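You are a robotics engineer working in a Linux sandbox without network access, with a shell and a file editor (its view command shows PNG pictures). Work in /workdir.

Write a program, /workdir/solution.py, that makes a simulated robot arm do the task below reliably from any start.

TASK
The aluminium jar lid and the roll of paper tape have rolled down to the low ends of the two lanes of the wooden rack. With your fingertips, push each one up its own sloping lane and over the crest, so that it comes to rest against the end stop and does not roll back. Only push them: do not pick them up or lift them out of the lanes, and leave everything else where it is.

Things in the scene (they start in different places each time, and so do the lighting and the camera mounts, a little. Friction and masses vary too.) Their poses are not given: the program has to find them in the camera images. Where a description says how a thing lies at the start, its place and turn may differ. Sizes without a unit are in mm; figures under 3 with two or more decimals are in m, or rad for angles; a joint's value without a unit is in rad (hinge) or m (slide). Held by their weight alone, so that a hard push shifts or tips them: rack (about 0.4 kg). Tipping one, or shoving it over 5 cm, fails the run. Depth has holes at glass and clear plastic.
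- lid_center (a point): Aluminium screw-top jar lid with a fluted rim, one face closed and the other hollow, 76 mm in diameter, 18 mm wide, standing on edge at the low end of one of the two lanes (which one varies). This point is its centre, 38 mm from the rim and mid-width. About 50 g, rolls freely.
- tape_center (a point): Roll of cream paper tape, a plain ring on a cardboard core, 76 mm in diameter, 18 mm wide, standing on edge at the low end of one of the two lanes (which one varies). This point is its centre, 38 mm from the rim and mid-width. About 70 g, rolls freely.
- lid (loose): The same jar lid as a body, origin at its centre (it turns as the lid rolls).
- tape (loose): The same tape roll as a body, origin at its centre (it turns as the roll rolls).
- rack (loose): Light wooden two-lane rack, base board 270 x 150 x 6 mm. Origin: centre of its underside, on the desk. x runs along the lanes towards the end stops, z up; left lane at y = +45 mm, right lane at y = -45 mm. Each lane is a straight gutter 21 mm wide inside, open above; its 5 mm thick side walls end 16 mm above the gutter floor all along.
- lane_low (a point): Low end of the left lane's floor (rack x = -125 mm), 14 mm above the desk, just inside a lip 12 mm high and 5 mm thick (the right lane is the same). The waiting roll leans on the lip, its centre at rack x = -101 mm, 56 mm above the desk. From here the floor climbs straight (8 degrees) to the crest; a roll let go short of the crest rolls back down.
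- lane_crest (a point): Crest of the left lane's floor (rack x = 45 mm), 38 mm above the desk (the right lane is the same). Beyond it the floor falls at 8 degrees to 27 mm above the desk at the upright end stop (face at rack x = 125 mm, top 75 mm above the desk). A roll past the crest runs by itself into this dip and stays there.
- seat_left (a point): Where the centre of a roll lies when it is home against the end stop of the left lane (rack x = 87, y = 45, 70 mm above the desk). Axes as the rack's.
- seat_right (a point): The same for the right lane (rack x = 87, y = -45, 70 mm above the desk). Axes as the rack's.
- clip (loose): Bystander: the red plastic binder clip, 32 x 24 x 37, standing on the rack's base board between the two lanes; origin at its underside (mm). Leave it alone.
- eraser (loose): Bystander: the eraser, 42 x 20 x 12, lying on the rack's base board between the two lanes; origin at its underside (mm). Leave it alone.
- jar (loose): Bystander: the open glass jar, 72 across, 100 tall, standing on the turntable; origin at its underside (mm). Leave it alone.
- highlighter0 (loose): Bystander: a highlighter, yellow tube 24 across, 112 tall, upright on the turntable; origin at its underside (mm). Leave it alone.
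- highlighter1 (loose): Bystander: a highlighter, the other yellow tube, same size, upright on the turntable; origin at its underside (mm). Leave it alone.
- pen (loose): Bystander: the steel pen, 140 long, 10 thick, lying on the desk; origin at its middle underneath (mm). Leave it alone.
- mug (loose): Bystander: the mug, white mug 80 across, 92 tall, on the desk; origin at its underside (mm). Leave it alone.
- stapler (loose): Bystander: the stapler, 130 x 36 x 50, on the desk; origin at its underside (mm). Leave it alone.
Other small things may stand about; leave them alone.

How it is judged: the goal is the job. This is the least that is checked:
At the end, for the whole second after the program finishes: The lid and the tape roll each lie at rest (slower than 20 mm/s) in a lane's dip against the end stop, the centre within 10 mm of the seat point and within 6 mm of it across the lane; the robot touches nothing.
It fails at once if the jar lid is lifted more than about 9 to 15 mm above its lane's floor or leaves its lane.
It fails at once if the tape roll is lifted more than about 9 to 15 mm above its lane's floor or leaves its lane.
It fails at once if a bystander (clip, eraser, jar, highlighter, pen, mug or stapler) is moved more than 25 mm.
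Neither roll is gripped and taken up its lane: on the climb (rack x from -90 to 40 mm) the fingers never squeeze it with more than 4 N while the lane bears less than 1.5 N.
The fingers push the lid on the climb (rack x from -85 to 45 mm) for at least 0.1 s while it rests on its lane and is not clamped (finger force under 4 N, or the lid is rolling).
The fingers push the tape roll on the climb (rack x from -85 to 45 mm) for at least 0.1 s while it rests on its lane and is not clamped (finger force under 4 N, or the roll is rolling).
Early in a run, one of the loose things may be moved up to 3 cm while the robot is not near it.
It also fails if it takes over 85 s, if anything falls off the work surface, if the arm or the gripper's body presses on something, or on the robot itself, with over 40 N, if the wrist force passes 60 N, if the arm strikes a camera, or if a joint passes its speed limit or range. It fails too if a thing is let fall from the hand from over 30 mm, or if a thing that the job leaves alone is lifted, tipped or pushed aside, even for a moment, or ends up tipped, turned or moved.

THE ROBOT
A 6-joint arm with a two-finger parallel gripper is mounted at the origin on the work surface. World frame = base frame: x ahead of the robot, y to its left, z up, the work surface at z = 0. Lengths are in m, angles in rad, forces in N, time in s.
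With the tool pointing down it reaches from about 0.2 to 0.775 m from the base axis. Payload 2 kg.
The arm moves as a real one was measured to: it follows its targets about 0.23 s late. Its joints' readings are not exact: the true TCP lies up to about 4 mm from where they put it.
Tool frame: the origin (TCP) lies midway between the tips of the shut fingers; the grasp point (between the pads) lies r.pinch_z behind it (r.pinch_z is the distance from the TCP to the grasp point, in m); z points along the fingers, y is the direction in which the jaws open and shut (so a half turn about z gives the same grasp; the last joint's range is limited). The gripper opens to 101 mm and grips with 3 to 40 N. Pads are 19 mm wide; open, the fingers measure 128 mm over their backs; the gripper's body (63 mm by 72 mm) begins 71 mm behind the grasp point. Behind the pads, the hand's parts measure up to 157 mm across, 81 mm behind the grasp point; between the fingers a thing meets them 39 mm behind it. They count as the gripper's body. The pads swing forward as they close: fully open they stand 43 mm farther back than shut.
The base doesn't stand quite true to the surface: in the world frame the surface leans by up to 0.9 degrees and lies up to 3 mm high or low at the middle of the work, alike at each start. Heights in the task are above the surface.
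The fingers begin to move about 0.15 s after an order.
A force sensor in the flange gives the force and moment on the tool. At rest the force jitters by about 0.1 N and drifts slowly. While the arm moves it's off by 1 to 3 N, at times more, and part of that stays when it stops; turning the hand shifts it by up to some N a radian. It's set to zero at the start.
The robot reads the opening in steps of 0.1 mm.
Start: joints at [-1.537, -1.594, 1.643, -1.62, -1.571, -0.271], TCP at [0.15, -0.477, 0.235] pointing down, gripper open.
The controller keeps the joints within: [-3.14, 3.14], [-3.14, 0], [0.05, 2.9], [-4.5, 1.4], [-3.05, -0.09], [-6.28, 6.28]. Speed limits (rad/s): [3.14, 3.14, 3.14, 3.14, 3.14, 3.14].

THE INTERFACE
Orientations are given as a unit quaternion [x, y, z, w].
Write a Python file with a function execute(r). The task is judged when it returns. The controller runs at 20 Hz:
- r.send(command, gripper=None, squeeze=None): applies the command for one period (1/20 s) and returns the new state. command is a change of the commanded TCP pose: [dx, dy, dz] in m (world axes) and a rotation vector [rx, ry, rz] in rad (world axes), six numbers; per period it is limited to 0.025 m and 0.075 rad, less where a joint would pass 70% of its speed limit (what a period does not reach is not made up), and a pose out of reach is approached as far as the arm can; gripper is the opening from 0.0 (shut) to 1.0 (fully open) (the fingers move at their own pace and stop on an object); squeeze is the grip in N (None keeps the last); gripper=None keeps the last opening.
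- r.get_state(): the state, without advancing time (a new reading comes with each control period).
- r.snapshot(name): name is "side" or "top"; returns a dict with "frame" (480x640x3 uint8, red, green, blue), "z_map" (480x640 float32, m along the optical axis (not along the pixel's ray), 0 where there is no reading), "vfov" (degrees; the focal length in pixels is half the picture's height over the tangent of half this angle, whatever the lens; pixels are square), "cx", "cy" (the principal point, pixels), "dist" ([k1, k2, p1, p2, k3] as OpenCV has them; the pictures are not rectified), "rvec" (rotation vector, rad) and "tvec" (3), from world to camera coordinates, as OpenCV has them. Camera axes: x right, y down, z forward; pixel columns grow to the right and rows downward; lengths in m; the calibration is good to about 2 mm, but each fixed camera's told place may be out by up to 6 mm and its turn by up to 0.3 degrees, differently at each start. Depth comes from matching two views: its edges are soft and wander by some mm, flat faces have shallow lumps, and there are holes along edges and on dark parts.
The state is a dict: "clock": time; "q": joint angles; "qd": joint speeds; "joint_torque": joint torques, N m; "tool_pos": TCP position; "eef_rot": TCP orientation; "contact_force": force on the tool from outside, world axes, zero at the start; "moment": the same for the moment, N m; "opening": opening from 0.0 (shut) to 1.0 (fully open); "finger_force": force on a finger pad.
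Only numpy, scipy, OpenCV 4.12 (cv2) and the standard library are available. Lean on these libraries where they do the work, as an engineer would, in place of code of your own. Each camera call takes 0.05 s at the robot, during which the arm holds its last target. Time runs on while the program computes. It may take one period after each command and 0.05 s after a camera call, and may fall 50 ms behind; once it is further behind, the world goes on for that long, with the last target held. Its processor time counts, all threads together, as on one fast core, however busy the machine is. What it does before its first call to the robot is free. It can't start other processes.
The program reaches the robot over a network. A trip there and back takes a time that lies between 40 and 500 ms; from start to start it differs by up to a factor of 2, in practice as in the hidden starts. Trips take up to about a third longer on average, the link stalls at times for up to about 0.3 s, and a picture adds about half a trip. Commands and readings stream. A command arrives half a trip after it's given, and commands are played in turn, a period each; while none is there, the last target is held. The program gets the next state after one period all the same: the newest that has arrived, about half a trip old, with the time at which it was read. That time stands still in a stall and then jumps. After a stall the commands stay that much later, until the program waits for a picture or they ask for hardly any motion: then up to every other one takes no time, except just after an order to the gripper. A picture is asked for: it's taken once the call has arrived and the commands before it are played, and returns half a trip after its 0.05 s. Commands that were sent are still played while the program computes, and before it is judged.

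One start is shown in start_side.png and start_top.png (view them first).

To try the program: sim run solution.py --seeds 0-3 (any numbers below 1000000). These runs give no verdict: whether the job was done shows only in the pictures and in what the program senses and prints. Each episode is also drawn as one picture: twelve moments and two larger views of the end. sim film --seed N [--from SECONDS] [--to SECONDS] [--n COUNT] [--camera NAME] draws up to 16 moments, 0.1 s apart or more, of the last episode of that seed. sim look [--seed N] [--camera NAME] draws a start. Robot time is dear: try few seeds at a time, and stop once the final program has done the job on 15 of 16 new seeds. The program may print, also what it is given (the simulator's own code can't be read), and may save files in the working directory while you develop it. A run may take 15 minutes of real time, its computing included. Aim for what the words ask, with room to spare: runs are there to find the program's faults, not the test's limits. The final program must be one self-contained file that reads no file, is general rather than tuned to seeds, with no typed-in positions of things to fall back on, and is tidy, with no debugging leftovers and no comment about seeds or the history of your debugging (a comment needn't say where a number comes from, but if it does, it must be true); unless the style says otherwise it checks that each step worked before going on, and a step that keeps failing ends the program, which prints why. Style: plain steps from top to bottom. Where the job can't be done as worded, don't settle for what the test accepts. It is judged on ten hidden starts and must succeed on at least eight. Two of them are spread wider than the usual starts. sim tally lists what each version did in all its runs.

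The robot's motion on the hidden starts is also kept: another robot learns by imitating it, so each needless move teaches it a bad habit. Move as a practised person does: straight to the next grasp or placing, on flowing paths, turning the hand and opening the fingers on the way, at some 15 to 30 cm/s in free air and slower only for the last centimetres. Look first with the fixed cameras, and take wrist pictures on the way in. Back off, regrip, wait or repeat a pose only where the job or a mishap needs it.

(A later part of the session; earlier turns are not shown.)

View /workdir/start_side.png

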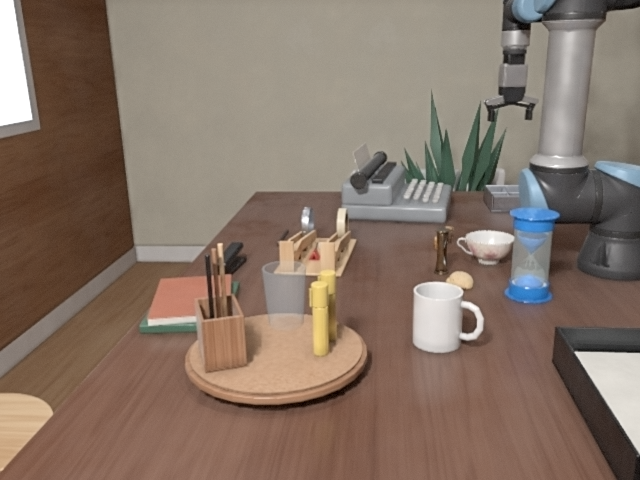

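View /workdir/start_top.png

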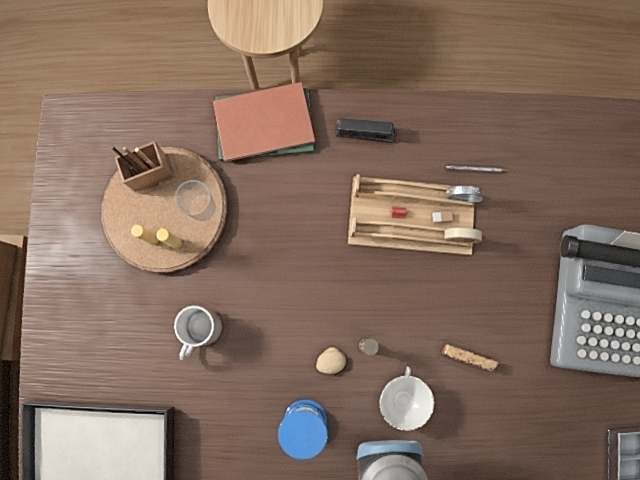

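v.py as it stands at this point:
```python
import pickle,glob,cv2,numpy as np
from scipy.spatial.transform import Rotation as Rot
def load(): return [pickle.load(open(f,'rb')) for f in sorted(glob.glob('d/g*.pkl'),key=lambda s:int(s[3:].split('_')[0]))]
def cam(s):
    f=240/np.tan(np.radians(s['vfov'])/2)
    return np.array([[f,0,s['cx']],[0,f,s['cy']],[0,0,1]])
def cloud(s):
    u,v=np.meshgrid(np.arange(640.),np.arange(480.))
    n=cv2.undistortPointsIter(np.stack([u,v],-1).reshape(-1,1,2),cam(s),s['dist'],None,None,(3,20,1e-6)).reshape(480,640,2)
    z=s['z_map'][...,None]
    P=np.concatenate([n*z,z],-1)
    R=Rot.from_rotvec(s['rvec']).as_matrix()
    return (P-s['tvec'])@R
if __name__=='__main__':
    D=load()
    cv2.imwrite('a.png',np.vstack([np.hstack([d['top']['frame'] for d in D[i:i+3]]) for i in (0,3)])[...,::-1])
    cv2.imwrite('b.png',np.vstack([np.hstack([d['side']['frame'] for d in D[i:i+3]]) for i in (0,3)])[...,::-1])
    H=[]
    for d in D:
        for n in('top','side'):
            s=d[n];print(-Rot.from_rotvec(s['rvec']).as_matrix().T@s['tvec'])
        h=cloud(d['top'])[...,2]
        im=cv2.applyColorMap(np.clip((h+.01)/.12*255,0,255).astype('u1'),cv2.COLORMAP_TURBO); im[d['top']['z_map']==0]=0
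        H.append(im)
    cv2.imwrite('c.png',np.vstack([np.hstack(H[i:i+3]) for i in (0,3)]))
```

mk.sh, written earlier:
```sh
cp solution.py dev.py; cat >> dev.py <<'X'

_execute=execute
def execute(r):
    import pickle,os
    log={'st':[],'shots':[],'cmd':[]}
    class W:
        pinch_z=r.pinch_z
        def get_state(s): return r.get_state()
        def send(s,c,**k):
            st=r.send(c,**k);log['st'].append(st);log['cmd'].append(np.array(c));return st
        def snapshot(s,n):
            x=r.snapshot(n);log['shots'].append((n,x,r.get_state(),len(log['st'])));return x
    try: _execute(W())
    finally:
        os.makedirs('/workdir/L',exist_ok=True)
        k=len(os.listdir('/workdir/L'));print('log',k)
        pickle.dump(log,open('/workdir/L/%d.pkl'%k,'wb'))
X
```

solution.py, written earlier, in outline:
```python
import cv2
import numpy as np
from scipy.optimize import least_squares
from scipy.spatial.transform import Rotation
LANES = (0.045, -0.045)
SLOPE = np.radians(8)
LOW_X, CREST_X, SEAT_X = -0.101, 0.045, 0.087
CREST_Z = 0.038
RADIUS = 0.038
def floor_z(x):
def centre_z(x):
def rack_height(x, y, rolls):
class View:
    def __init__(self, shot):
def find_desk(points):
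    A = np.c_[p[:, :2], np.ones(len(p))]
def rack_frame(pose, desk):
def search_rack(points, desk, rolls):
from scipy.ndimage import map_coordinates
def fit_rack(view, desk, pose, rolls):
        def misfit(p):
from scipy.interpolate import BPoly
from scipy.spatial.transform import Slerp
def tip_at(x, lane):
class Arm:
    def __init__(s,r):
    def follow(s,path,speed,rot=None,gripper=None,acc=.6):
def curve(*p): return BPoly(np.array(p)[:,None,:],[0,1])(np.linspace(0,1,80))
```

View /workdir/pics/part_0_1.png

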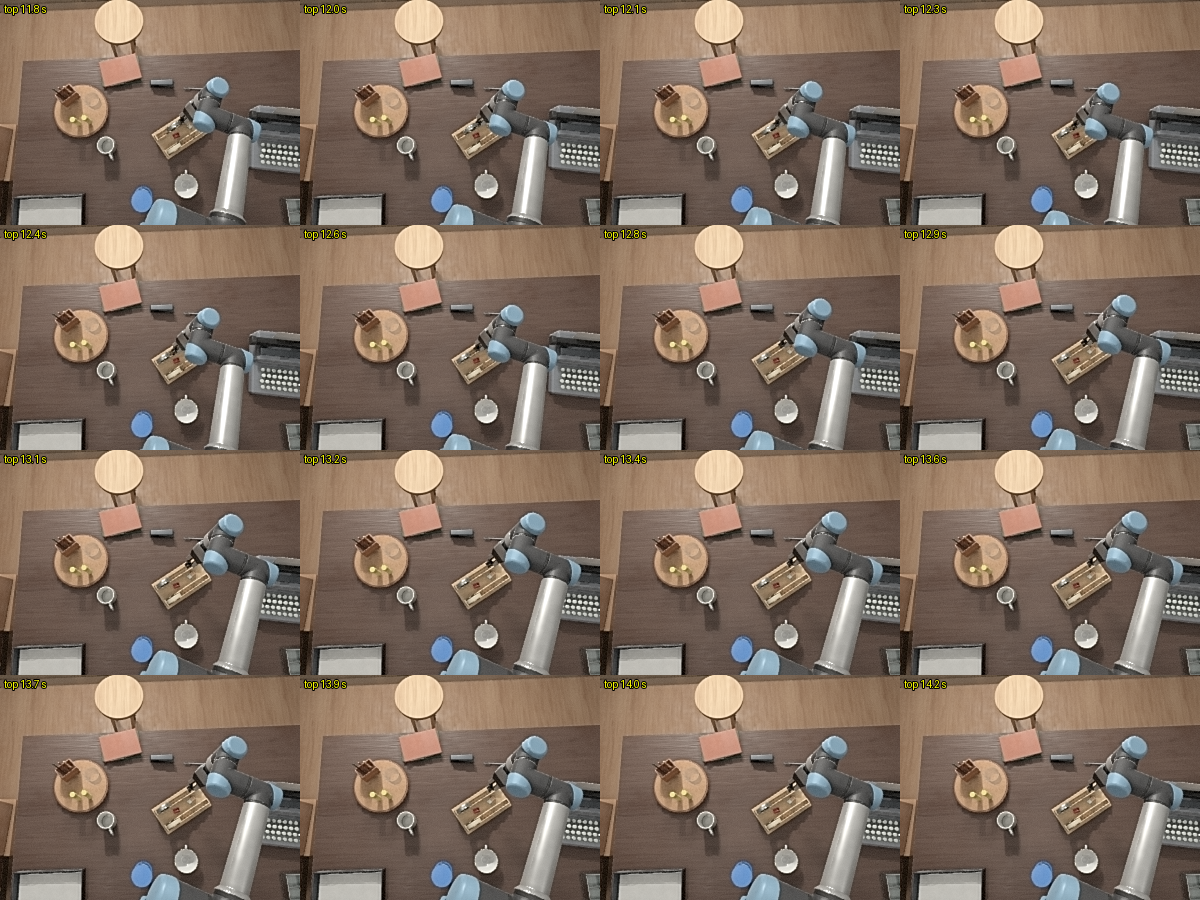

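```bash
cd /workdir; cat > solution.py <<'E'
"""Push the jar lid and the tape roll up the lanes of the rack and over the crest.

The rack is found by fitting its known shape to the top camera's depth. Each roll
is pushed with the side of the shut fingertips. The hand leans back, so that it
meets the rim below the centre, where the pads' friction brakes the roll least.
"""
import cv2
import numpy as np
from scipy.interpolate import BPoly
from scipy.ndimage import map_coordinates
from scipy.optimize import least_squares
from scipy.spatial.transform import Rotation, Slerp

# Rack and rolls, in the rack's frame (m, rad).
LANE_Y = {"left": 0.045, "right": -0.045}
SLOPE = np.radians(8)
LOW_X, CREST_X, SEAT_X = -0.101, 0.045, 0.087
CREST_Z = 0.038
WALL = 0.016
RADIUS = 0.038

# The shut hand as boxes in the tool frame: (centre, half size).
PAD = 0.019
HAND = [((0, 0, -0.022), (0.010, 0.020, 0.022)),
        ((0, 0, -0.065), (0.018, 0.036, 0.021)),
        ((0, 0, -0.150), (0.032, 0.036, 0.064))]

# The push.
LEANS = np.radians([19, 14, 9, 4])  # in order of preference
WALL_GAP = 0.010                    # fingertips above the lane's walls
CLUTTER_GAP = 0.015                 # wanted between the hand and other things
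HOVER_Z = 0.115                     # fingertips above the tops of the rolls
RELEASE_X = CREST_X + 0.020         # the roll is pushed this far and then runs on
HOME_TOLERANCE = 0.008
FORCE_LIMIT = 12.0
TRIES = 3

PERIOD = 0.05
FREE_SPEED, PUSH_SPEED, TOUCH_SPEED = 0.28, 0.11, 0.05
ACCELERATION = 0.6


class Failure(Exception):
    """A step cannot be done; the message says why."""


# ---------------------------------------------------------------- the rack's shape

def floor_z(x):
    return CREST_Z - np.abs(x - CREST_X) * np.tan(SLOPE)


def roll_top(x, roll_x):
    """Height at x of the upper outline of a roll whose centre is at roll_x."""
    centre_z = floor_z(roll_x) + RADIUS / np.cos(SLOPE)
    return centre_z + np.sqrt(np.maximum(RADIUS ** 2 - (x - roll_x) ** 2, 0))


def rack_height(x, y, rolls):
    """Height of the rack seen from above; rolls gives each lane's roll x, or None."""
    z = np.where((np.abs(x) < 0.135) & (np.abs(y) < 0.075), 0.006, 0.0)
    for lane, roll_x in rolls.items():
        across = np.abs(y - LANE_Y[lane])
        gutter = floor_z(x) + WALL * (across > 0.0105)
        z = np.where((across < 0.0155) & (x > -0.130) & (x <= 0.125), gutter, z)
        z = np.where((across < 0.0155) & (x > 0.125) & (x < 0.131), 0.075, z)
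        if roll_x is not None:
            z = np.where((across < 0.009) & (np.abs(x - roll_x) < RADIUS), roll_top(x, roll_x), z)
    return z.astype(np.float32)


class Rack:
    """The rack's frame, from its (x, y, yaw) on the desk plane z = desk . (x, y, 1)."""

    def __init__(self, pose, desk):
        self.pose = x, y, yaw = pose
        up = np.array([-desk[0], -desk[1], 1.0])
        left = np.cross(up, [np.cos(yaw), np.sin(yaw), 0])
        axes = np.c_[np.cross(left, up), left, up]
        self.axes = axes / np.linalg.norm(axes, axis=0)
        self.origin = np.array([x, y, desk @ [x, y, 1]])

    def to_world(self, points):
        return self.origin + points @ self.axes.T

    def to_local(self, points):
        return (points - self.origin) @ self.axes


# ---------------------------------------------------------------- looking

def take_points(r):
    """The top camera's depth as points in the world."""
    shot = r.snapshot("top")
    depth = shot["z_map"]
    focal = depth.shape[0] / 2 / np.tan(np.radians(shot["vfov"]) / 2)
    matrix = np.array([[focal, 0, shot["cx"]], [0, focal, shot["cy"]], [0, 0, 1]])
    v, u = np.nonzero(depth > 0)
    rays = cv2.undistortPoints(np.c_[u, v].astype(np.float32)[:, None], matrix, np.asarray(shot["dist"]))
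    in_camera = np.c_[rays[:, 0], np.ones(len(u))] * depth[v, u, None]
    return (in_camera - shot["tvec"]) @ Rotation.from_rotvec(shot["rvec"]).as_matrix()


def find_desk(points):
    """The desk plane as the camera sees it, and its mean height within the arm's reach."""
    points = points[::10]
    reach = np.hypot(points[:, 0], points[:, 1])
    points = points[(reach > 0.2) & (reach < 0.775) & (np.abs(points[:, 2]) < 0.025)]
    terms = np.c_[points[:, :2], np.ones(len(points))]
    keep = np.ones(len(points), bool)
    for band in (0.012, 0.006, 0.004, 0.003):
        plane = np.linalg.lstsq(terms[keep], points[keep, 2], rcond=None)[0]
        keep = np.abs(terms @ plane - points[:, 2]) < band
    return plane, points[keep, 2].mean()


def search_rack(points, desk, rolls, last):
    """Rough (x, y, yaw) by template matching: everywhere, or around the last known rack."""
    cell, half = 0.006, 27
    if last is None:
        corner, shape = np.array([0.0, -0.75]), (160, 250)
        yaws = np.radians(np.arange(0, 360, 6))
    else:
        corner, shape = last.origin[:2] - 40 * cell, (81, 81)
        yaws = last.pose[2] + np.radians(np.arange(-24, 25, 6))

    height = points[:, 2] - points[:, :2] @ desk[:2] - desk[2]
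    ij = np.rint((points[:, :2] - corner) / cell).astype(int)
    keep = np.all((ij >= 0) & (ij < shape), axis=1) & (height < HOVER_Z)
    index = np.ravel_multi_index(ij[keep].T, shape)
    count = np.bincount(index, minlength=np.prod(shape))
    total = np.bincount(index, np.maximum(height[keep], 0), len(count))
    seen = (total / np.maximum(count, 1)).reshape(shape).astype(np.float32)
    seen = cv2.GaussianBlur(seen, (0, 0), 1)

    gx, gy = np.mgrid[-half:half + 1, -half:half + 1] * cell
    matches = []
    for yaw in yaws:
        x, y = gx * np.cos(yaw) + gy * np.sin(yaw), gy * np.cos(yaw) - gx * np.sin(yaw)
        template = cv2.GaussianBlur(rack_height(x, y, rolls), (0, 0), 1)
        mask = ((np.abs(x) < 0.145) & (np.abs(y) < 0.08)).astype(np.float32)
        cost = cv2.matchTemplate(seen, template, cv2.TM_SQDIFF, mask=mask) / mask.sum()
        best = np.unravel_index(cost.argmin(), cost.shape)
        matches.append((cost[best], *(corner + (np.array(best) + half) * cell), yaw))
    return np.array(min(matches)[1:])


def fit_rack(points, desk, rolls, pose):
    """Refine the pose. Returns the rack and the share of the lanes' points that agree with it."""
    x, y, z = Rack(pose, desk).to_local(points).T
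    points = points[(np.abs(x) < 0.165) & (np.abs(y) < 0.105) & (z < HOVER_Z)][::2]
    if len(points) < 500:
        return None, 0.0
    shape = rack_height(*np.mgrid[-200:201, -140:141] / 1000, rolls)

    def misfit(pose, model):
        x, y, z = Rack(pose, desk).to_local(points).T
        return map_coordinates(model, [1000 * x + 200, 1000 * y + 140], order=1, mode="nearest") - z

    for blur in (8, 3):
        fit = least_squares(misfit, pose, args=(cv2.GaussianBlur(shape, (0, 0), blur),), loss="soft_l1",
                            f_scale=0.005, x_scale=[1, 1, 10], xtol=1e-4, max_nfev=15)
        pose = fit.x
    rack = Rack(pose, desk)
    x, y, _ = rack.to_local(points).T
    on_lanes = (np.abs(x) < 0.125) & (np.abs(np.abs(y) - LANE_Y["left"]) < 0.0155)
    return rack, np.sum(np.abs(fit.fun[on_lanes]) < 0.012) / max(on_lanes.sum(), 1)


def find_rolls(points, rack):
    """For each lane, the x of its roll's centre, or None if no roll is seen in it."""
    x, y, z = rack.to_local(points).T
    above_walls = (np.abs(x) < 0.14) & (z > floor_z(x) + 0.045) & (z < HOVER_Z)
    places = np.arange(LOW_X - 0.01, SEAT_X + 0.011, 0.001)
    rolls = {}
    for lane, lane_y in LANE_Y.items():
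        keep = above_walls & (np.abs(y - lane_y) < 0.008)
        error = z[keep] - roll_top(x[keep], places[:, None])
        on_rim = np.abs(x[keep] - places[:, None]) < RADIUS
        votes = np.sum(on_rim * np.exp(-0.5 * (error / 0.006) ** 2), axis=1)
        rolls[lane] = float(places[votes.argmax()]) if votes.max() > 40 else None
    return rolls


def look(r, expected, needed, last=None):
    """Find the rack and the rolls, of which those in the needed lanes must be seen.

    Returns the rack, the rolls and the points of the things that stand around the rack.
    """
    for _ in range(TRIES):
        points = take_points(r)
        desk, level = find_desk(points)
        rack, agreement = fit_rack(points, desk, expected, search_rack(points, desk, expected, last))
        if agreement < 0.55:
            problem = "the rack cannot be found"
            continue
        rolls = find_rolls(points, rack)
        missing = [lane for lane in needed if rolls[lane] is None]
        if missing:
            problem = f"no roll is seen in the {missing[0]} lane"
            continue
        x, y, z = rack.to_local(points).T
        clutter = points[(z > 0.015) & (np.hypot(x, y) < 0.4) & ((np.abs(x) > 0.155) | (np.abs(y) > 0.085))]
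        # The desk's level is as much the camera's error as the desk's own: believe half of it.
        rack.origin[2] -= level / 2
        return rack, rolls, clutter
    raise Failure(problem)


def is_home(roll_x):
    return roll_x is not None and abs(roll_x - SEAT_X) < HOME_TOLERANCE


# ---------------------------------------------------------------- paths, in the rack's frame

def curve(*controls):
    return BPoly(np.array(controls)[:, None, :], [0, 1])(np.linspace(0, 1, 50))


def hand_axes(lean):
    """Tool axes with the jaws across the lane and the fingertips leading."""
    s, c = np.sin(lean), np.cos(lean)
    return np.array([[-c, 0, s], [0, 1, 0], [-s, 0, -c]])


def touch_point(lane, roll_x, lean):
    """TCP with the fingers' side on the rim of a climbing roll and their tips clear of the walls."""
    back, _, along = hand_axes(lean).T
    centre_z = CREST_Z + (roll_x - CREST_X) * np.tan(SLOPE) + RADIUS / np.cos(SLOPE)
    tilt = lean - SLOPE
    overlap = (RADIUS - (RADIUS + PAD) * np.sin(tilt) - WALL - WALL_GAP) / np.cos(tilt)
    return np.array([roll_x, LANE_Y[lane], centre_z]) + (RADIUS + PAD / 2) * back + overlap * along


def hover_point(lane):
    """Above the gap behind a waiting roll: high enough even if the rack has been moved."""
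    return np.array([LOW_X - RADIUS - 0.028, LANE_Y[lane], HOVER_Z])


def way_down(start, lane, lean):
    """From the hover down behind the roll, ending in line with the lane, just short of the rim."""
    end = touch_point(lane, LOW_X - 0.010, lean)
    return curve(start, end + [-0.016, 0, 0.050], end + [-0.020, 0, -0.002], end)


def clearance(rack, clutter, lane, lean):
    """Least distance between the hand and the clutter on the way down."""
    tips = way_down(hover_point(lane), lane, lean)[::7]
    in_tool = (rack.to_local(clutter[::3]) - tips[:, None]) @ hand_axes(lean)
    gaps = [np.linalg.norm(np.maximum(np.abs(in_tool - centre) - half, 0), axis=-1) for centre, half in HAND]
    return np.min(gaps, initial=1.0)


def choose_lean(rack, clutter, lane):
    """The largest lean for which there is room behind the roll, else the roomiest one."""
    gaps = []
    for lean in LEANS:
        gaps.append(clearance(rack, clutter, lane, lean))
        if gaps[-1] > CLUTTER_GAP:
            return lean
    if max(gaps) < 0.003:
        raise Failure(f"there is no room for the hand behind the {lane} lane")
    return LEANS[np.argmax(gaps)]


# ---------------------------------------------------------------- moving

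class Arm:
    """Keeps the commanded pose and streams paths to the robot."""

    def __init__(self, r):
        self.r = r
        state = r.get_state()
        self.position = np.array(state["tool_pos"])
        self.rotation = Rotation.from_quat(state["eef_rot"])

    def facing(self, rack, lean):
        """Of the two equal ways to hold the hand to a lane, the nearer one."""
        one = Rotation.from_matrix(rack.axes @ hand_axes(lean))
        other = one * Rotation.from_rotvec([0, 0, np.pi])
        return min((one, other), key=lambda goal: (goal * self.rotation.inv()).magnitude())

    def follow(self, path, speed, rotation=None, turn_by=1.0, guarded=False):
        """Run along a path with shut fingers, at most at the speed given for it or for each point.

        The hand turns to rotation over the first share turn_by of the way. A guarded move
        stops, and returns False, when the hand meets something hard.
        """
        length = np.r_[0, np.cumsum(np.linalg.norm(np.diff(path, axis=0), axis=1))]
        s = np.linspace(0, length[-1], 200)
        limit = np.interp(s, length, np.broadcast_to(speed, length.shape))
        limit[[0, -1]] = 0
        v = np.sqrt(np.min(limit ** 2 + 2 * ACCELERATION * np.abs(s - s[:, None]), axis=1))
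        t = np.r_[0, np.cumsum(2 * np.diff(s) / (v[1:] + v[:-1]))]
        stops = np.interp(np.linspace(0, t[-1], int(t[-1] / PERIOD) + 2)[1:], t, s)
        positions = np.column_stack([np.interp(stops, length, axis) for axis in path.T])
        ends = Rotation.concatenate([self.rotation, self.rotation if rotation is None else rotation])
        rotations = Slerp([0, 1], ends)(np.minimum(stops / length[-1] / turn_by, 1))

        force_at_rest = self.r.get_state()["contact_force"]
        for position, turned in zip(positions, rotations):
            step = np.r_[position - self.position, (turned * self.rotation.inv()).as_rotvec()]
            state = self.r.send(step, gripper=0.0)
            self.position, self.rotation = position, turned
            if guarded and np.linalg.norm(state["contact_force"] - force_at_rest) > FORCE_LIMIT:
                return False
        return True

    def check_arrived(self):
        for _ in range(30):
            state = self.r.get_state()
            if np.linalg.norm(state["tool_pos"] - self.position) < 0.02 and state["opening"] < 0.05:
                return
            self.r.send(np.zeros(6))
        raise Failure("the hand does not reach its place with the fingers shut")


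def go_to_hover(arm, rack, lane, lean):
    """Fly to the hover: straight in from above, or in an arc out of a lane and over the rolls."""
    start, end = rack.to_local(arm.position), hover_point(lane)
    if start[2] > HOVER_Z + 0.02:
        path = curve(start, [end[0], end[1], start[2]], end)
    else:
        path = curve(start, [start[0] - 0.02, start[1], HOVER_Z + 0.03], end + [0.02, 0, 0.035], end)
    arm.follow(rack.to_world(path), FREE_SPEED, arm.facing(rack, lean))


def push(arm, rack, lane, lean):
    """Drop behind the roll, meet it gently and push it up the slope and over the crest."""
    down = way_down(rack.to_local(arm.position), lane, lean)
    roll_xs = np.linspace(LOW_X - 0.008, RELEASE_X, 50)
    climb = np.array([touch_point(lane, x, lean) for x in roll_xs])
    speed = np.r_[np.interp(np.linspace(0, 1, len(down)), [0.4, 1], [0.18, TOUCH_SPEED]),
                  np.interp(roll_xs - LOW_X, [0.008, 0.030], [TOUCH_SPEED, PUSH_SPEED])]
    path = rack.to_world(np.r_[down, climb])
    if not arm.follow(path, speed, arm.facing(rack, lean), turn_by=0.2, guarded=True):
        print(f"The push in the {lane} lane met something hard and was broken off.")


def withdraw(arm, rack):
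    """Lift the hand up and back, out of the camera's view of the seats."""
    start = rack.to_local(arm.position)
    path = curve(start, start + [-0.02, 0, 0.04], start + [-0.07, 0, 0.085])
    arm.follow(rack.to_world(path), FREE_SPEED)


# ---------------------------------------------------------------- the job

def seat_rolls(r):
    arm = Arm(r)

    # Find the rack, the rolls and what stands around them; take the nearer lane first.
    rack, rolls, clutter = look(r, dict.fromkeys(LANE_Y, LOW_X), needed=LANE_Y)
    lanes = sorted(LANE_Y, key=lambda lane: np.linalg.norm(rack.to_world(hover_point(lane)) - arm.position))
    pushes = dict.fromkeys(lanes, 0)

    while waiting := [lane for lane in lanes if not is_home(rolls[lane])]:
        lane = min(waiting, key=pushes.get)
        if pushes[lane] == TRIES:
            raise Failure(f"the roll in the {lane} lane is not home after {TRIES} pushes")

        # Fly there and look again: the rack may have moved, or the last roll may have run back.
        go_to_hover(arm, rack, lane, choose_lean(rack, clutter, lane))
        rack, seen, _ = look(r, rolls, needed=[lane], last=rack)
        rolls.update({name: x for name, x in seen.items() if x is not None})
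        arm.check_arrived()

        # Push the roll over the crest.
        if not is_home(rolls[lane]):
            push(arm, rack, lane, choose_lean(rack, clutter, lane))
            pushes[lane] += 1
            rolls[lane] = SEAT_X

        # After the last push, stand clear until two pictures in a row show the rolls at rest.
        if all(map(is_home, rolls.values())):
            withdraw(arm, rack)
            before = None
            for _ in range(10):
                rack, rolls, _ = look(r, rolls, needed=lanes, last=rack)
                if before and all(abs(rolls[name] - before[name]) < 0.003 for name in lanes):
                    break
                before = rolls
            else:
                raise Failure("the rolls do not come to rest")


def execute(r):
    try:
        seat_rolls(r)
    except Failure as reason:
        print(f"Stopped: {reason}.")
    else:
        print("Both rolls rest against their end stops.")
E
python3 - <<'E'
s=open('/workdir/mk.sh').read()
s=s.replace("_execute=execute","""_execute=execute
_look=look;_fit=fit_rack;_cl=clearance;_ch=choose_lean
def fit_rack(*a):
    x=_fit(*a);print('  agree %.2f'%x[1],end=' ');return x
def look(r,*a,**k):
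    x=_look(r,*a,**k);print('t=%.1f'%r.get_state()['clock'],(x[0].origin*1e3).round(1),'yaw %.1f'%np.degrees(x[0].pose[2]),{n:None if v is None else round(v*1e3) for n,v in x[1].items()});return x
def choose_lean(*a):
    x=_ch(*a);g=_cl(*a,x)
    if g<.04 or x!=LEANS[0]: print('  lean %.0f gap %.0f'%(np.degrees(x),g*1e3))
    return x""")
open('/workdir/mk.sh','w').write(s)
E
sh mk.sh; cat > off.py <<'E'
from dev import *
from v import load
import time,pickle
class F:
    def __init__(s,x):s.x=x
    def snapshot(s,n):return s.x
    def get_state(s):return {'clock':0}
for d in load():
    t=time.process_time();rack,rolls,c=look(F(d['top']),dict.fromkeys(LANE_Y,LOW_X),LANE_Y)
    print(time.process_time()-t,[round(clearance(rack,c,l,LEANS[0]),3) for l in LANE_Y])
for k in(0,1):
    L=pickle.load(open(f'L/{k}.pkl','rb'));rack=None;rolls=dict.fromkeys(LANE_Y,LOW_X)
    for n,s,_,_ in L['shots']:
        if n=='top':t=time.process_time();rack,rolls,c=look(F(s),rolls,[],rack);print(time.process_time()-t)
E
OMP_NUM_THREADS=1 OPENBLAS_NUM_THREADS=1 python3 off.py
```

```text
  agree 0.94 t=0.0 [514.3 -37.7  -2.3] yaw 120.8 {'left': -101, 'right': -101}
0.27688480200000004 [np.float64(0.062), np.float64(0.129)]
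  agree 0.86 t=0.0 [5.727e+02 3.480e+01 2.000e-01] yaw 56.8 {'left': -103, 'right': -103}
0.26077012200000005 [np.float64(0.068), np.float64(0.108)]
  agree 0.88 t=0.0 [5.367e+02 8.120e+01 3.000e-01] yaw 61.8 {'left': -101, 'right': -105}
0.2523750859999999 [np.float64(0.054), np.float64(0.097)]
  agree 0.85 t=0.0 [ 637.8 -100.8   -1.4] yaw 95.7 {'left': -102, 'right': -102}
0.24554511199999984 [np.float64(0.016), np.float64(0.088)]
  agree 0.88 t=0.0 [565.9 153.9  -1.8] yaw 75.2 {'left': -102, 'right': -103}
0.24990767000000003 [np.float64(0.06), np.float64(0.15)]
  agree 0.85 t=0.0 [603.6  76.7  -1.7] yaw 60.7 {'left': -103, 'right': -104}
0.24381961899999993 [np.float64(0.087), np.float64(0.158)]
  agree 0.94 t=0.0 [514.3 -37.7  -2.3] yaw 120.8 {'left': -101, 'right': -101}
0.2452679019999997
  agree 0.92 t=0.0 [513.9 -37.3  -2.6] yaw 120.9 {'left': -99, 'right': -101}
0.09205191700000004
  agree 0.74 t=0.0 [513.3 -37.1  -2.6] yaw 120.6 {'left': 89, 'right': -101}
0.0951904429999999
  agree 0.81 t=0.0 [513.5 -36.8  -2.7] yaw 121.1 {'left': 89, 'right': 89}
0.09467756200000021
  agree 0.86 t=0.0 [5.727e+02 3.480e+01 2.000e-01] yaw 56.8 {'left': -103, 'right': -103}
0.2649003790000002
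  agree 0.86 t=0.0 [ 5.726e+02  3.530e+01 -1.000e-01] yaw 56.7 {'left': -104, 'right': -101}
0.10113601500000025
  agree 0.70 t=0.0 [ 5.732e+02  3.490e+01 -2.000e-01] yaw 56.8 {'left': 89, 'right': -104}
0.09317811900000006
  agree 0.72 t=0.0 [ 5.734e+02  3.580e+01 -1.000e-01] yaw 56.9 {'left': 87, 'right': 87}
0.09196700700000005
```

```bash
cd /workdir; sim run dev.py --seeds 2-7
```

```text
seed 2: ran (13.92 s, 0.71 s of it while the program computed)
  peaks (forces smoothed over 0.04 s; joint_speed as a share of its limit): {'wrist_N': 0.83, 'joint_speed': 0.29}
  printed:
      agree 0.88 t=0.5 [5.367e+02 8.120e+01 3.000e-01] yaw 61.8 {'left': -101, 'right': -105}
      agree 0.88 t=3.4 [536.6  81.9   0. ] yaw 61.8 {'left': -101, 'right': -106}
      agree 0.87 t=8.0 [ 5.378e+02  8.270e+01 -1.000e-01] yaw 61.9 {'left': 87, 'right': -105}
      agree 0.84 t=12.1 [537.   82.7  -0. ] yaw 61.4 {'left': 87, 'right': 87}
      agree 0.84 t=12.5 [5.37e+02 8.23e+01 1.00e-01] yaw 61.7 {'left': 87, 'right': 87}
    Both rolls rest against their end stops.
    log 4
seed 3: ran (14.43 s, 0.72 s of it while the program computed)
  peaks (forces smoothed over 0.04 s; joint_speed as a share of its limit): {'wrist_N': 0.78, 'joint_speed': 0.31}
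  printed:
      agree 0.85 t=0.5 [ 637.8 -100.8   -1.4] yaw 95.7 {'left': -102, 'right': -102}
      lean 19 gap 16
      agree 0.84 t=3.5 [ 637.8 -101.    -1.5] yaw 95.7 {'left': -101, 'right': -102}
      lean 19 gap 16
      agree 0.82 t=8.3 [ 637.2 -100.8   -1.5] yaw 95.7 {'left': 89, 'right': -101}
      agree 0.78 t=12.5 [ 637.  -100.5   -1.4] yaw 95.6 {'left': 88, 'right': 89}
      agree 0.80 t=13.0 [ 636.9 -101.    -1.4] yaw 95.4 {'left': 86, 'right': 91}
    Both rolls rest against their end stops.
    log 2
seed 4: ran (14.55 s, 0.75 s of it while the program computed)
  peaks (forces smoothed over 0.04 s; joint_speed as a share of its limit): {'wrist_N': 0.75, 'joint_speed': 0.28}
  printed:
      agree 0.85 t=0.5 [603.6  76.7  -1.7] yaw 60.7 {'left': -103, 'right': -104}
      agree 0.85 t=3.7 [604.4  78.   -1.9] yaw 61.1 {'left': -105, 'right': -106}
      agree 0.85 t=8.5 [605.1  78.6  -1.7] yaw 61.0 {'left': 86, 'right': -108}
      agree 0.80 t=12.7 [604.   77.9  -1.9] yaw 60.6 {'left': 87, 'right': 87}
      agree 0.82 t=13.2 [603.8  77.1  -1.9] yaw 60.8 {'left': 87, 'right': 89}
    Both rolls rest against their end stops.
    log 3
seed 5: ran (14.81 s, 0.74 s of it while the program computed)
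  peaks (forces smoothed over 0.04 s; joint_speed as a share of its limit): {'wrist_N': 0.75, 'joint_speed': 0.25}
  printed:
      agree 0.88 t=0.8 [565.9 153.9  -1.8] yaw 75.2 {'left': -102, 'right': -103}
      agree 0.87 t=4.0 [566.  155.6  -2.1] yaw 75.2 {'left': -104, 'right': -102}
      agree 0.87 t=8.7 [566.  155.   -2.1] yaw 74.9 {'left': 86, 'right': -102}
      agree 0.81 t=12.9 [566.4 155.8  -2. ] yaw 74.6 {'left': 86, 'right': 87}
      agree 0.82 t=13.4 [566.6 155.2  -2.2] yaw 74.7 {'left': 86, 'right': 88}
    Both rolls rest against their end stops.
    log 5
seed 6: ran (13.29 s, 0.65 s of it while the program computed)
  peaks (forces smoothed over 0.04 s; joint_speed as a share of its limit): {'wrist_N': 0.81, 'joint_speed': 0.23}
  printed:
      agree 0.90 t=0.4 [488.  -87.7   0.9] yaw 81.3 {'left': -104, 'right': -101}
      agree 0.90 t=2.9 [488.4 -86.7   0.9] yaw 81.4 {'left': -104, 'right': -100}
      lean 19 gap 30
      agree 0.91 t=7.5 [488.1 -87.1   1. ] yaw 81.4 {'left': 89, 'right': -100}
      lean 19 gap 30
      agree 0.87 t=11.6 [487.8 -87.5   0.8] yaw 81.6 {'left': 89, 'right': 88}
      agree 0.88 t=11.9 [488.1 -87.6   0.9] yaw 81.7 {'left': 88, 'right': 88}
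    Both rolls rest against their end stops.
    log 6
seed 7: ran (13.55 s, 0.67 s of it while the program computed)
  peaks (forces smoothed over 0.04 s; joint_speed as a share of its limit): {'wrist_N': 1.06, 'joint_speed': 0.25}
  printed:
      agree 0.86 t=0.4 [ 5.36e+02 -2.30e+01  2.00e-01] yaw 71.2 {'left': -101, 'right': -100}
      agree 0.87 t=3.1 [536.1 -23.5  -0. ] yaw 70.9 {'left': -103, 'right': -99}
      agree 0.86 t=7.6 [ 5.354e+02 -2.360e+01  1.000e-01] yaw 71.0 {'left': 86, 'right': -102}
      agree 0.82 t=11.8 [535.7 -22.1   0. ] yaw 70.9 {'left': 86, 'right': 89}
      agree 0.82 t=12.2 [ 5.361e+02 -2.270e+01 -1.000e-01] yaw 71.0 {'left': 85, 'right': 89}
    Both rolls rest against their end stops.
    log 7
seed 2 drawn, picture: /workdir/pics/film_14_2.png
seed 3 drawn, picture: /workdir/pics/film_14_3.png
seed 4 drawn, picture: /workdir/pics/film_14_4.png
seed 5 drawn, picture: /workdir/pics/film_14_5.png
seed 6 drawn, picture: /workdir/pics/film_14_6.png
seed 7 drawn, picture: /workdir/pics/film_14_7.png
6 run
```

View /workdir/pics/film_14_3.png

```bash
cd /workdir; cat > f.py <<'E'
import pickle,sys,numpy as np
from solution import *
class F:
    def __init__(s,x):s.x=x
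    def snapshot(s,n):return s.x
for k in sys.argv[1:]:
    L=pickle.load(open(f'L/{k}.pkl','rb'));sh=L['shots']
    for j in(1,2):
        rack,rolls,_=look(F(sh[j][1]),dict.fromkeys(LANE_Y,LOW_X),[])
        S=L['st'][sh[j][3]:sh[j+1][3]]
        P=rack.to_local(np.array([s['tool_pos'] for s in S]));ff=np.array([s['finger_force'] for s in S])
        c=np.nonzero(ff>.02)[0]
        if len(c): print(k,j,'contact',(P[c[0]]*1e3).round(),(P[c[-1]]*1e3).round(),'n',len(c),'of',c[-1]-c[0]+1,'ff med %.2f max %.2f'%(np.median(ff[c]),ff.max()))
        else: print(k,j,'no pad force')
print(touch_point('left',LOW_X,LEANS[0]),touch_point('left',RELEASE_X,LEANS[0]))
L=pickle.load(open(f'L/{sys.argv[1]}.pkl','rb'));rack,_,_=look(F(L['shots'][1][1]),dict.fromkeys(LANE_Y,LOW_X),[])
P=rack.to_local(np.array([s['tool_pos'] for s in L['st']]))
im=np.full((700,1200,3),255,'u1');px=lambda x,z:np.c_[(np.asarray(x)+.25)*3000,680-np.asarray(z)*3000].astype('i4')
x=np.linspace(-.14,.135,400)
for y,c in((.045,(0,0,255)),(.058,(0,140,0))):cv2.polylines(im,[px(x,rack_height(x,x*0+y,dict.fromkeys(LANE_Y,LOW_X)))],False,c)
for p,q in zip(px(P[:,0],P[:,2]),P):cv2.circle(im,tuple(p),2,(255,0,0) if q[1]>0 else (0,0,0),-1)
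cv2.imwrite('a.png',im)
E
python3 f.py 2 3 4 5 6 7
```

View /workdir/a.png

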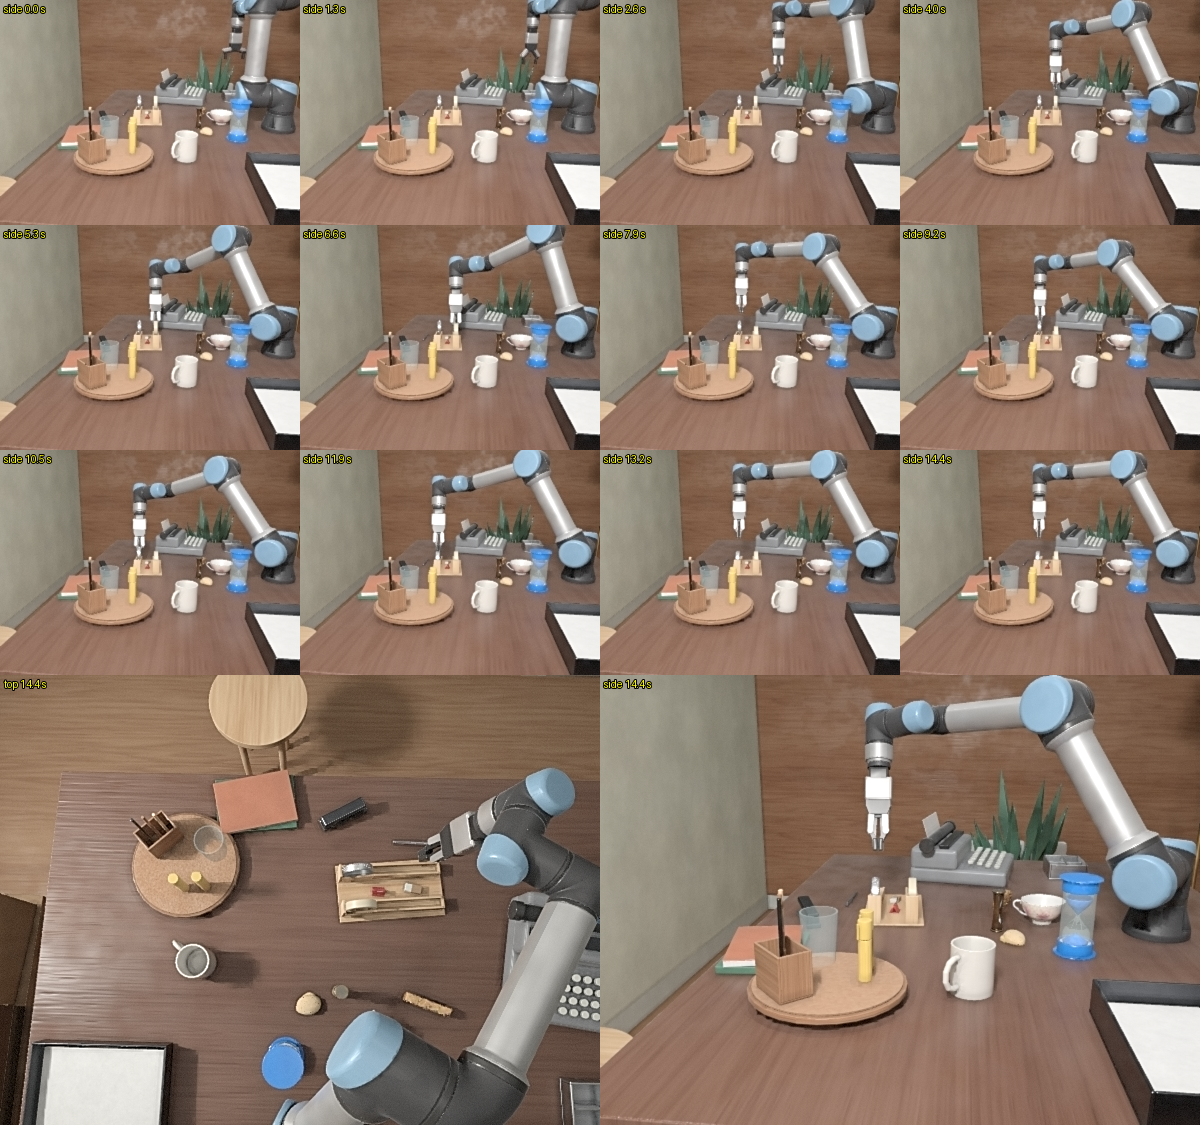

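```text
2 1 contact [-143.   45.   40.] [ 5. 45. 61.] n 32 of 32 ff med 0.19 max 0.29
Traceback (most recent call last):
  File "/workdir/f.py", line 9, in <module>
    rack,rolls,_=look(F(sh[j][1]),dict.fromkeys(LANE_Y,LOW_X),[])
                 ~~~~^^^^^^^^^^^^^^^^^^^^^^^^^^^^^^^^^^^^^^^^^^^^
  File "/workdir/solution.py", line 207, in look
    raise Failure(problem)
solution.Failure: the rack cannot be found
```

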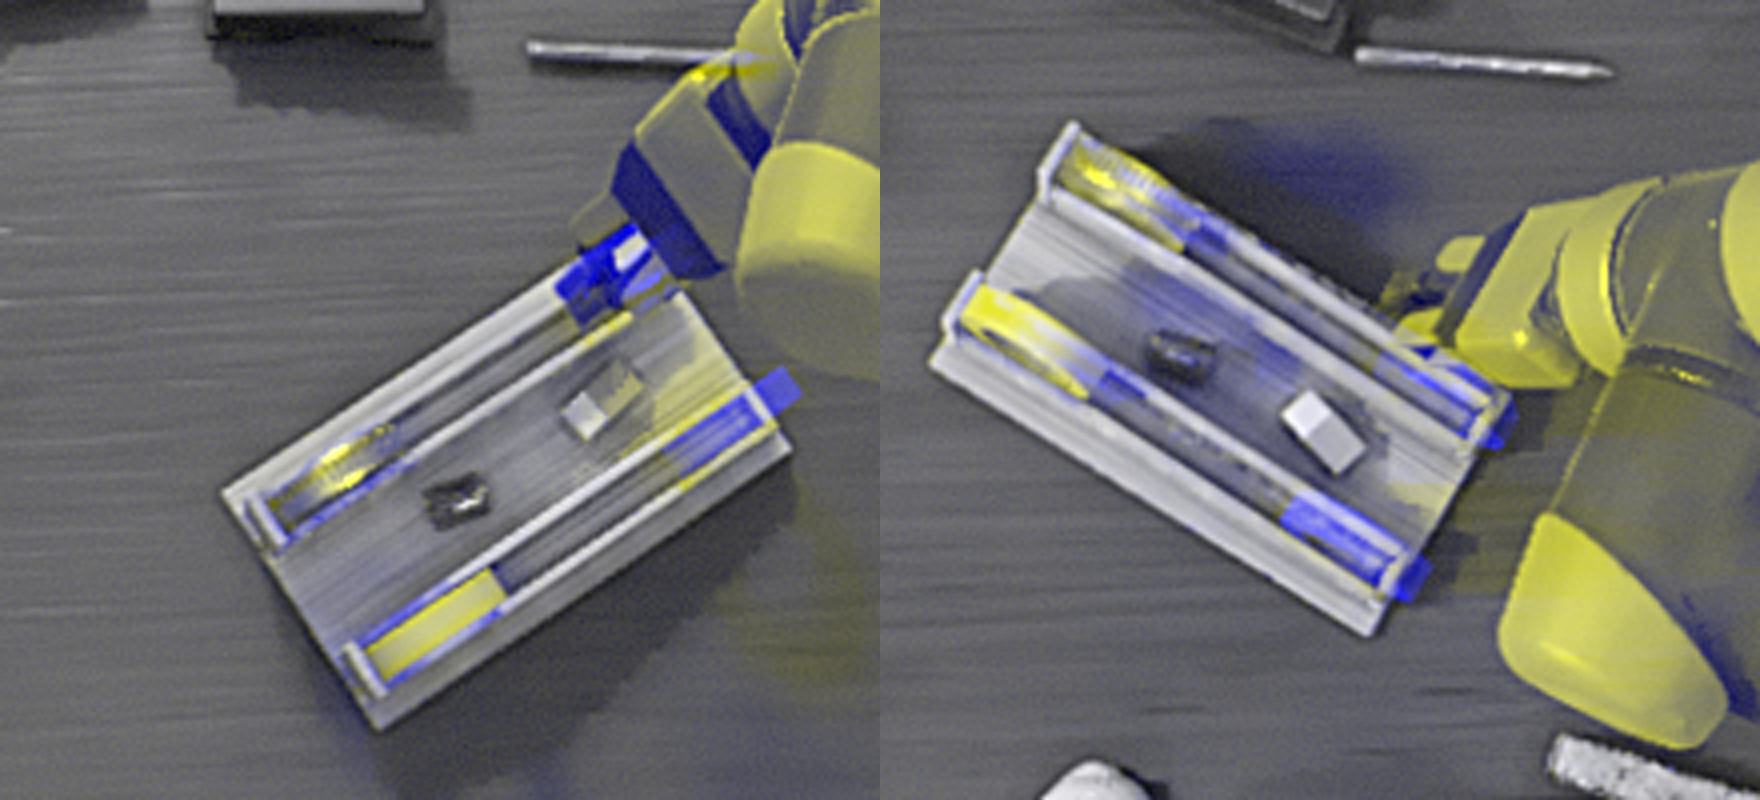

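```bash
cd /workdir; python3 - <<'E'
s=open('solution.py').read()
a=s.index('def fit_rack');b=s.index('def find_rolls')
s=s[:a]+'''def fit_rack(points, desk, rolls, pose, blur):
    """Refine the pose against the rack's shape, softened by blur mm.

    Returns the rack and the share of the lanes' points that agree with it.
    """
    x, y, z = Rack(pose, desk).to_local(points).T
    points = points[(np.abs(x) < 0.165) & (np.abs(y) < 0.105) & (z < HOVER_Z)][::2]
    if len(points) < 500:
        return Rack(pose, desk), 0.0
    model = cv2.GaussianBlur(rack_height(*np.mgrid[-200:201, -140:141] / 1000, rolls), (0, 0), blur)

    def misfit(pose):
        x, y, z = Rack(pose, desk).to_local(points).T
        return map_coordinates(model, [1000 * x + 200, 1000 * y + 140], order=1, mode="nearest") - z

    fit = least_squares(misfit, pose, loss="soft_l1", f_scale=0.005, x_scale=[1, 1, 10], xtol=1e-4, max_nfev=15)
    rack = Rack(fit.x, desk)
    x, y, _ = rack.to_local(points).T
    on_lanes = (np.abs(x) < 0.125) & (np.abs(np.abs(y) - LANE_Y["left"]) < 0.0155)
    return rack, np.sum(np.abs(fit.fun[on_lanes]) < 0.012) / max(on_lanes.sum(), 1)


'''+s[b:]
s=s.replace('''        rack, agreement = fit_rack(points, desk, expected, search_rack(points, desk, expected, last))
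''','''        pose = search_rack(points, desk, expected, last)
        points = points[np.hypot(*(points[:, :2] - pose[:2]).T) < 0.4]
        rack, _ = fit_rack(points, desk, expected, pose, blur=8)
        rack, agreement = fit_rack(points, desk, find_rolls(points, rack), rack.pose, blur=3)
''')
s=s.replace("(z > 0.015) & (np.hypot(x, y) < 0.4) & (","(z > 0.015) & (")
open('solution.py','w').write(s)
s=open('mk.sh').read()
s=s.replace("def fit_rack(*a):\n    x=_fit(*a);print('  agree %.2f'%x[1],end=' ');return x","def fit_rack(*a,blur):\n    x=_fit(*a,blur)\n    if blur==3: print('  agree %.2f'%x[1],end=' ')\n    return x").replace("(x[0].origin*1e3).round(1)","'%.1f %.1f %.1f'%tuple(x[0].origin*1e3)")
open('mk.sh','w').write(s)
s=open('f.py').read()
s=s.replace("    for j in(1,2):\n        rack,rolls,_=look(F(sh[j][1]),dict.fromkeys(LANE_Y,LOW_X),[])","    rack,_,_=look(F(sh[0][1]),dict.fromkeys(LANE_Y,LOW_X),[])\n    for j in(1,2):\n        rack,rolls,_=look(F(sh[j][1]),dict.fromkeys(LANE_Y,LOW_X),[],rack)")
open('f.py','w').write(s)
E
sh mk.sh; python3 f.py 2 3 4 5 6 7
cat > off.py <<'E'
from dev import *
import dev,pickle,itertools,io,contextlib
class F:
    def __init__(s,x):s.x=x
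    def snapshot(s,n):return s.x
    def get_state(s):return {'clock':0}
rng=np.random.default_rng(0)
for k in range(2,8):
    L=pickle.load(open(f'L/{k}.pkl','rb'));worst=np.zeros(3);sets=[]
    with contextlib.redirect_stdout(io.StringIO()):
      r0,_,_=look(F(L['shots'][0][1]),dict.fromkeys(LANE_Y,LOW_X),[])
      desk,_=find_desk(take_points(F(L['shots'][0][1])))
      for n,s,_,_ in L['shots'][1:4]:
        o=[]
        for e in itertools.product((LOW_X,SEAT_X),repeat=2):
            a=rng.uniform(0,7);last=Rack(r0.pose+[.035*np.cos(a),.035*np.sin(a),rng.uniform(-.2,.2)],desk)
            try:
                rack,rolls,_=look(F(s),dict(zip(LANE_Y,e)),[],last);worst=np.maximum(worst,abs(rack.pose-r0.pose));o.append(tuple(v and round(v*1e3) for v in rolls.values()))
            except Failure: o.append('fail')
        sets.append(set(o))
    print(k,(worst*1e3).round(1),sets)
E
python3 off.py
```

View /workdir/a.png

```text
2 1 contact [-143.   45.   40.] [ 5. 45. 61.] n 32 of 32 ff med 0.19 max 0.29
2 2 contact [-142.  -45.   40.] [  6. -45.  61.] n 31 of 31 ff med 0.08 max 0.13
3 1 contact [-142.   45.   40.] [-0. 45. 60.] n 30 of 30 ff med 0.20 max 0.21
3 2 contact [-145.  -45.   40.] [ -4. -45.  60.] n 31 of 31 ff med 0.07 max 0.09
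4 1 contact [-151.   45.   40.] [-6. 45. 59.] n 33 of 33 ff med 0.24 max 0.46
4 2 contact [-153.  -45.   40.] [ -5. -45.  59.] n 34 of 34 ff med 0.06 max 0.19
5 1 contact [-147.   45.   40.] [-1. 45. 60.] n 32 of 32 ff med 0.13 max 0.15
5 2 contact [-148.  -45.   40.] [ -3. -45.  60.] n 32 of 32 ff med 0.18 max 0.19
6 1 contact [-147.   45.   40.] [-0. 45. 60.] n 32 of 32 ff med 0.10 max 0.31
6 2 contact [-145.  -45.   40.] [  3. -45.  60.] n 33 of 33 ff med 0.17 max 0.20
7 1 contact [-145.   45.   40.] [ 4. 45. 60.] n 32 of 32 ff med 0.21 max 0.24
7 2 contact [-147.  -45.   40.] [  3. -45.  60.] n 32 of 32 ff med 0.12 max 0.47
[-0.14553938  0.045       0.03930745] [0.02046062 0.045      0.06263723]
2 [ 2.6 25.5  7.2] [{(-77, -80), (-101, -102), (-100, -102)}, {(89, -101)}, {(89, 89)}]
3 [3.1 6.  7.2] [{(-105, -107), (-100, -100), (-105, -106), (-106, -107)}, {(86, -109), (82, -111), (83, -111)}, {(80, 80), (86, 86), (84, 84), (87, 87)}]
4 [ 2.7  5.9 10.4] [{(-96, -102), (-101, -107), (-101, -106)}, {(85, -106), (87, -104), (88, -104), 'fail'}, {(86, 85), (82, 82), (88, 87)}]
5 [ 3.  10.4 12.1] [{(-93, -91), (-104, -102), (-105, -103)}, {(86, -102), (83, -106), 'fail'}, {(85, 86), (80, 81), (86, 87)}]
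6 [ 2.3 17.3  7.2] [{(-103, -100), (-87, -84), (-104, -100)}, {(90, -100), (90, -99), 'fail'}, {(89, 87), (89, 88)}]
7 [ 4.1 12.7  7.2] [{(-103, -100), (-90, -87)}, {(86, -102), (84, -103), (85, -103), 'fail'}, {(84, 87), (86, 90), (86, 89), (85, 89)}]
```

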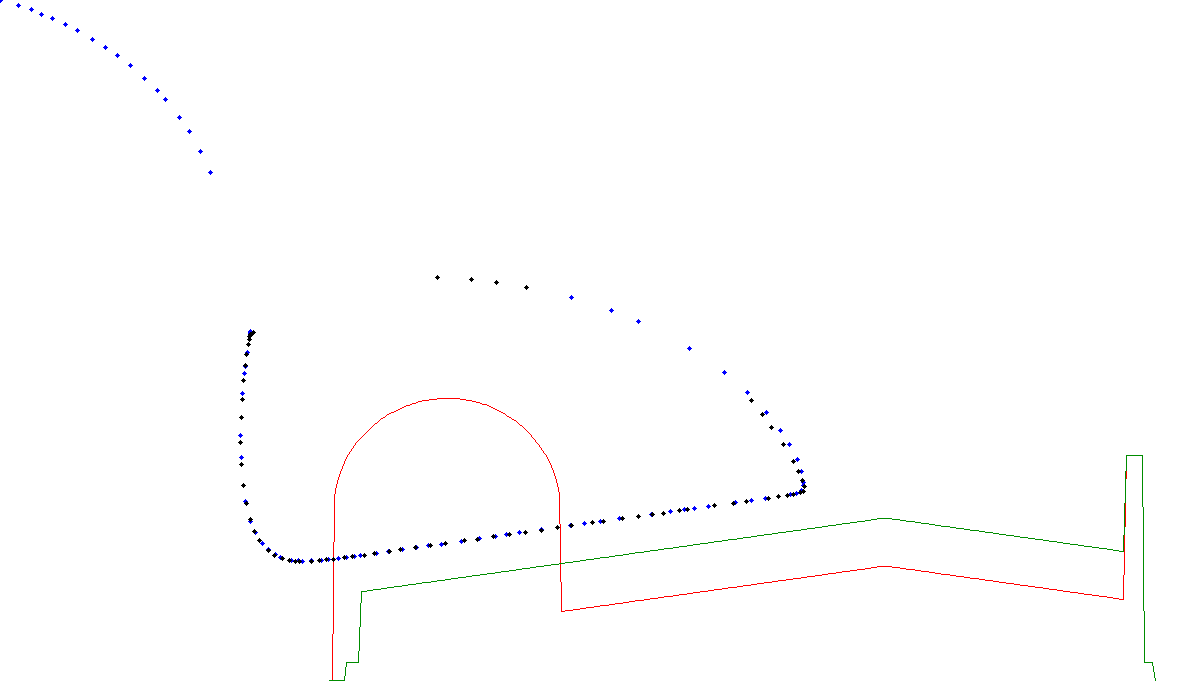

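```bash
cd /workdir; python3 - <<'E'
s=open('solution.py').read()
def rep(a,b):
    global s
    assert s.count(a)==1,a
    s=s.replace(a,b)
rep('import cv2\n','from itertools import product\n\nimport cv2\n')
rep("rolls gives each lane's roll x, or None.","rolls gives the x of each lane's roll.")
rep('''        if roll_x is not None:
            z = np.where((across < 0.009)''','''        z = np.where((across < 0.009)''')
rep('''def search_rack(points, desk, rolls, last):
    """Rough (x, y, yaw) by template matching: everywhere, or around the last known rack."""''','''def search_rack(points, desk, last):
    """Rough (x, y, yaw) of the rack and the rolls' resting places, by template matching.

    At first it searches everywhere, with both rolls at the low end; later around
    the last known rack, with each roll at either end.
    """''')
rep('''360, 6))
''','''360, 6))
        ends = (LOW_X,)
''')
rep('''np.arange(-24, 25, 6))
''','''np.arange(-18, 19, 6))
        ends = (LOW_X, SEAT_X)
''')
rep('''    for yaw in yaws:
''','''    for yaw, left, right in product(yaws, ends, ends):
        rolls = {"left": left, "right": right}
''')
rep('''        matches.append((cost[best], *(corner + (np.array(best) + half) * cell), yaw))
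    return np.array(min(matches)[1:])''','''        matches.append((cost[best], np.r_[corner + (np.array(best) + half) * cell, yaw], rolls))
    return min(matches, key=lambda match: match[0])[1:]''')
rep('def look(r, expected, needed, last=None):','def look(r, needed, last=None):')
rep('pose = search_rack(points, desk, expected, last)','pose, layout = search_rack(points, desk, last)')
rep('fit_rack(points, desk, expected, pose, blur=8)','fit_rack(points, desk, layout, pose, blur=8)')
rep('find_rolls(points, rack), rack.pose, blur=3','layout, rack.pose, blur=3')
rep('look(r, dict.fromkeys(LANE_Y, LOW_X), needed=LANE_Y)','look(r, needed=LANE_Y)')
rep('look(r, rolls, needed=[lane]','look(r, needed=[lane]')
rep('look(r, rolls, needed=lanes','look(r, needed=lanes')
open('solution.py','w').write(s)
s=open('off.py').read()
s=s.replace("dict.fromkeys(LANE_Y,LOW_X),","").replace("dict(zip(LANE_Y,e)),","")
s+='''import time
t=time.process_time();look(F(s),[],r0);print(time.process_time()-t)
'''
open('off.py','w').write(s)
s=open('f.py').read().replace("]),dict.fromkeys(LANE_Y,LOW_X),","]),");open('f.py','w').write(s)
E
sh mk.sh; OMP_NUM_THREADS=1 OPENBLAS_NUM_THREADS=1 python3 off.py
```

```text
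2 [1.  0.6 4.2] [{(-101, -102)}, {(89, -101)}, {(88, 90)}]
3 [1.  1.4 7. ] [{(-103, -105), (-103, -104)}, {(87, -107)}, {(87, 87)}]
4 [0.8 2.2 8.4] [{(-100, -106)}, {(88, -104)}, {(87, 87)}]
5 [ 0.5  1.8 10.6] [{(-104, -102), (-103, -101)}, {(86, -102)}, {(86, 87)}]
6 [0.3 0.7 5.7] [{(-103, -100), (-104, -100)}, {(89, -100)}, {(89, 87)}]
7 [0.5 0.8 6.4] [{(-103, -100)}, {(86, -102)}, {(86, 89)}]
  agree 0.82 t=0.0 535.7 -22.3 0.0 yaw 70.9 {'left': 86, 'right': 89}
0.11974543100000012
```

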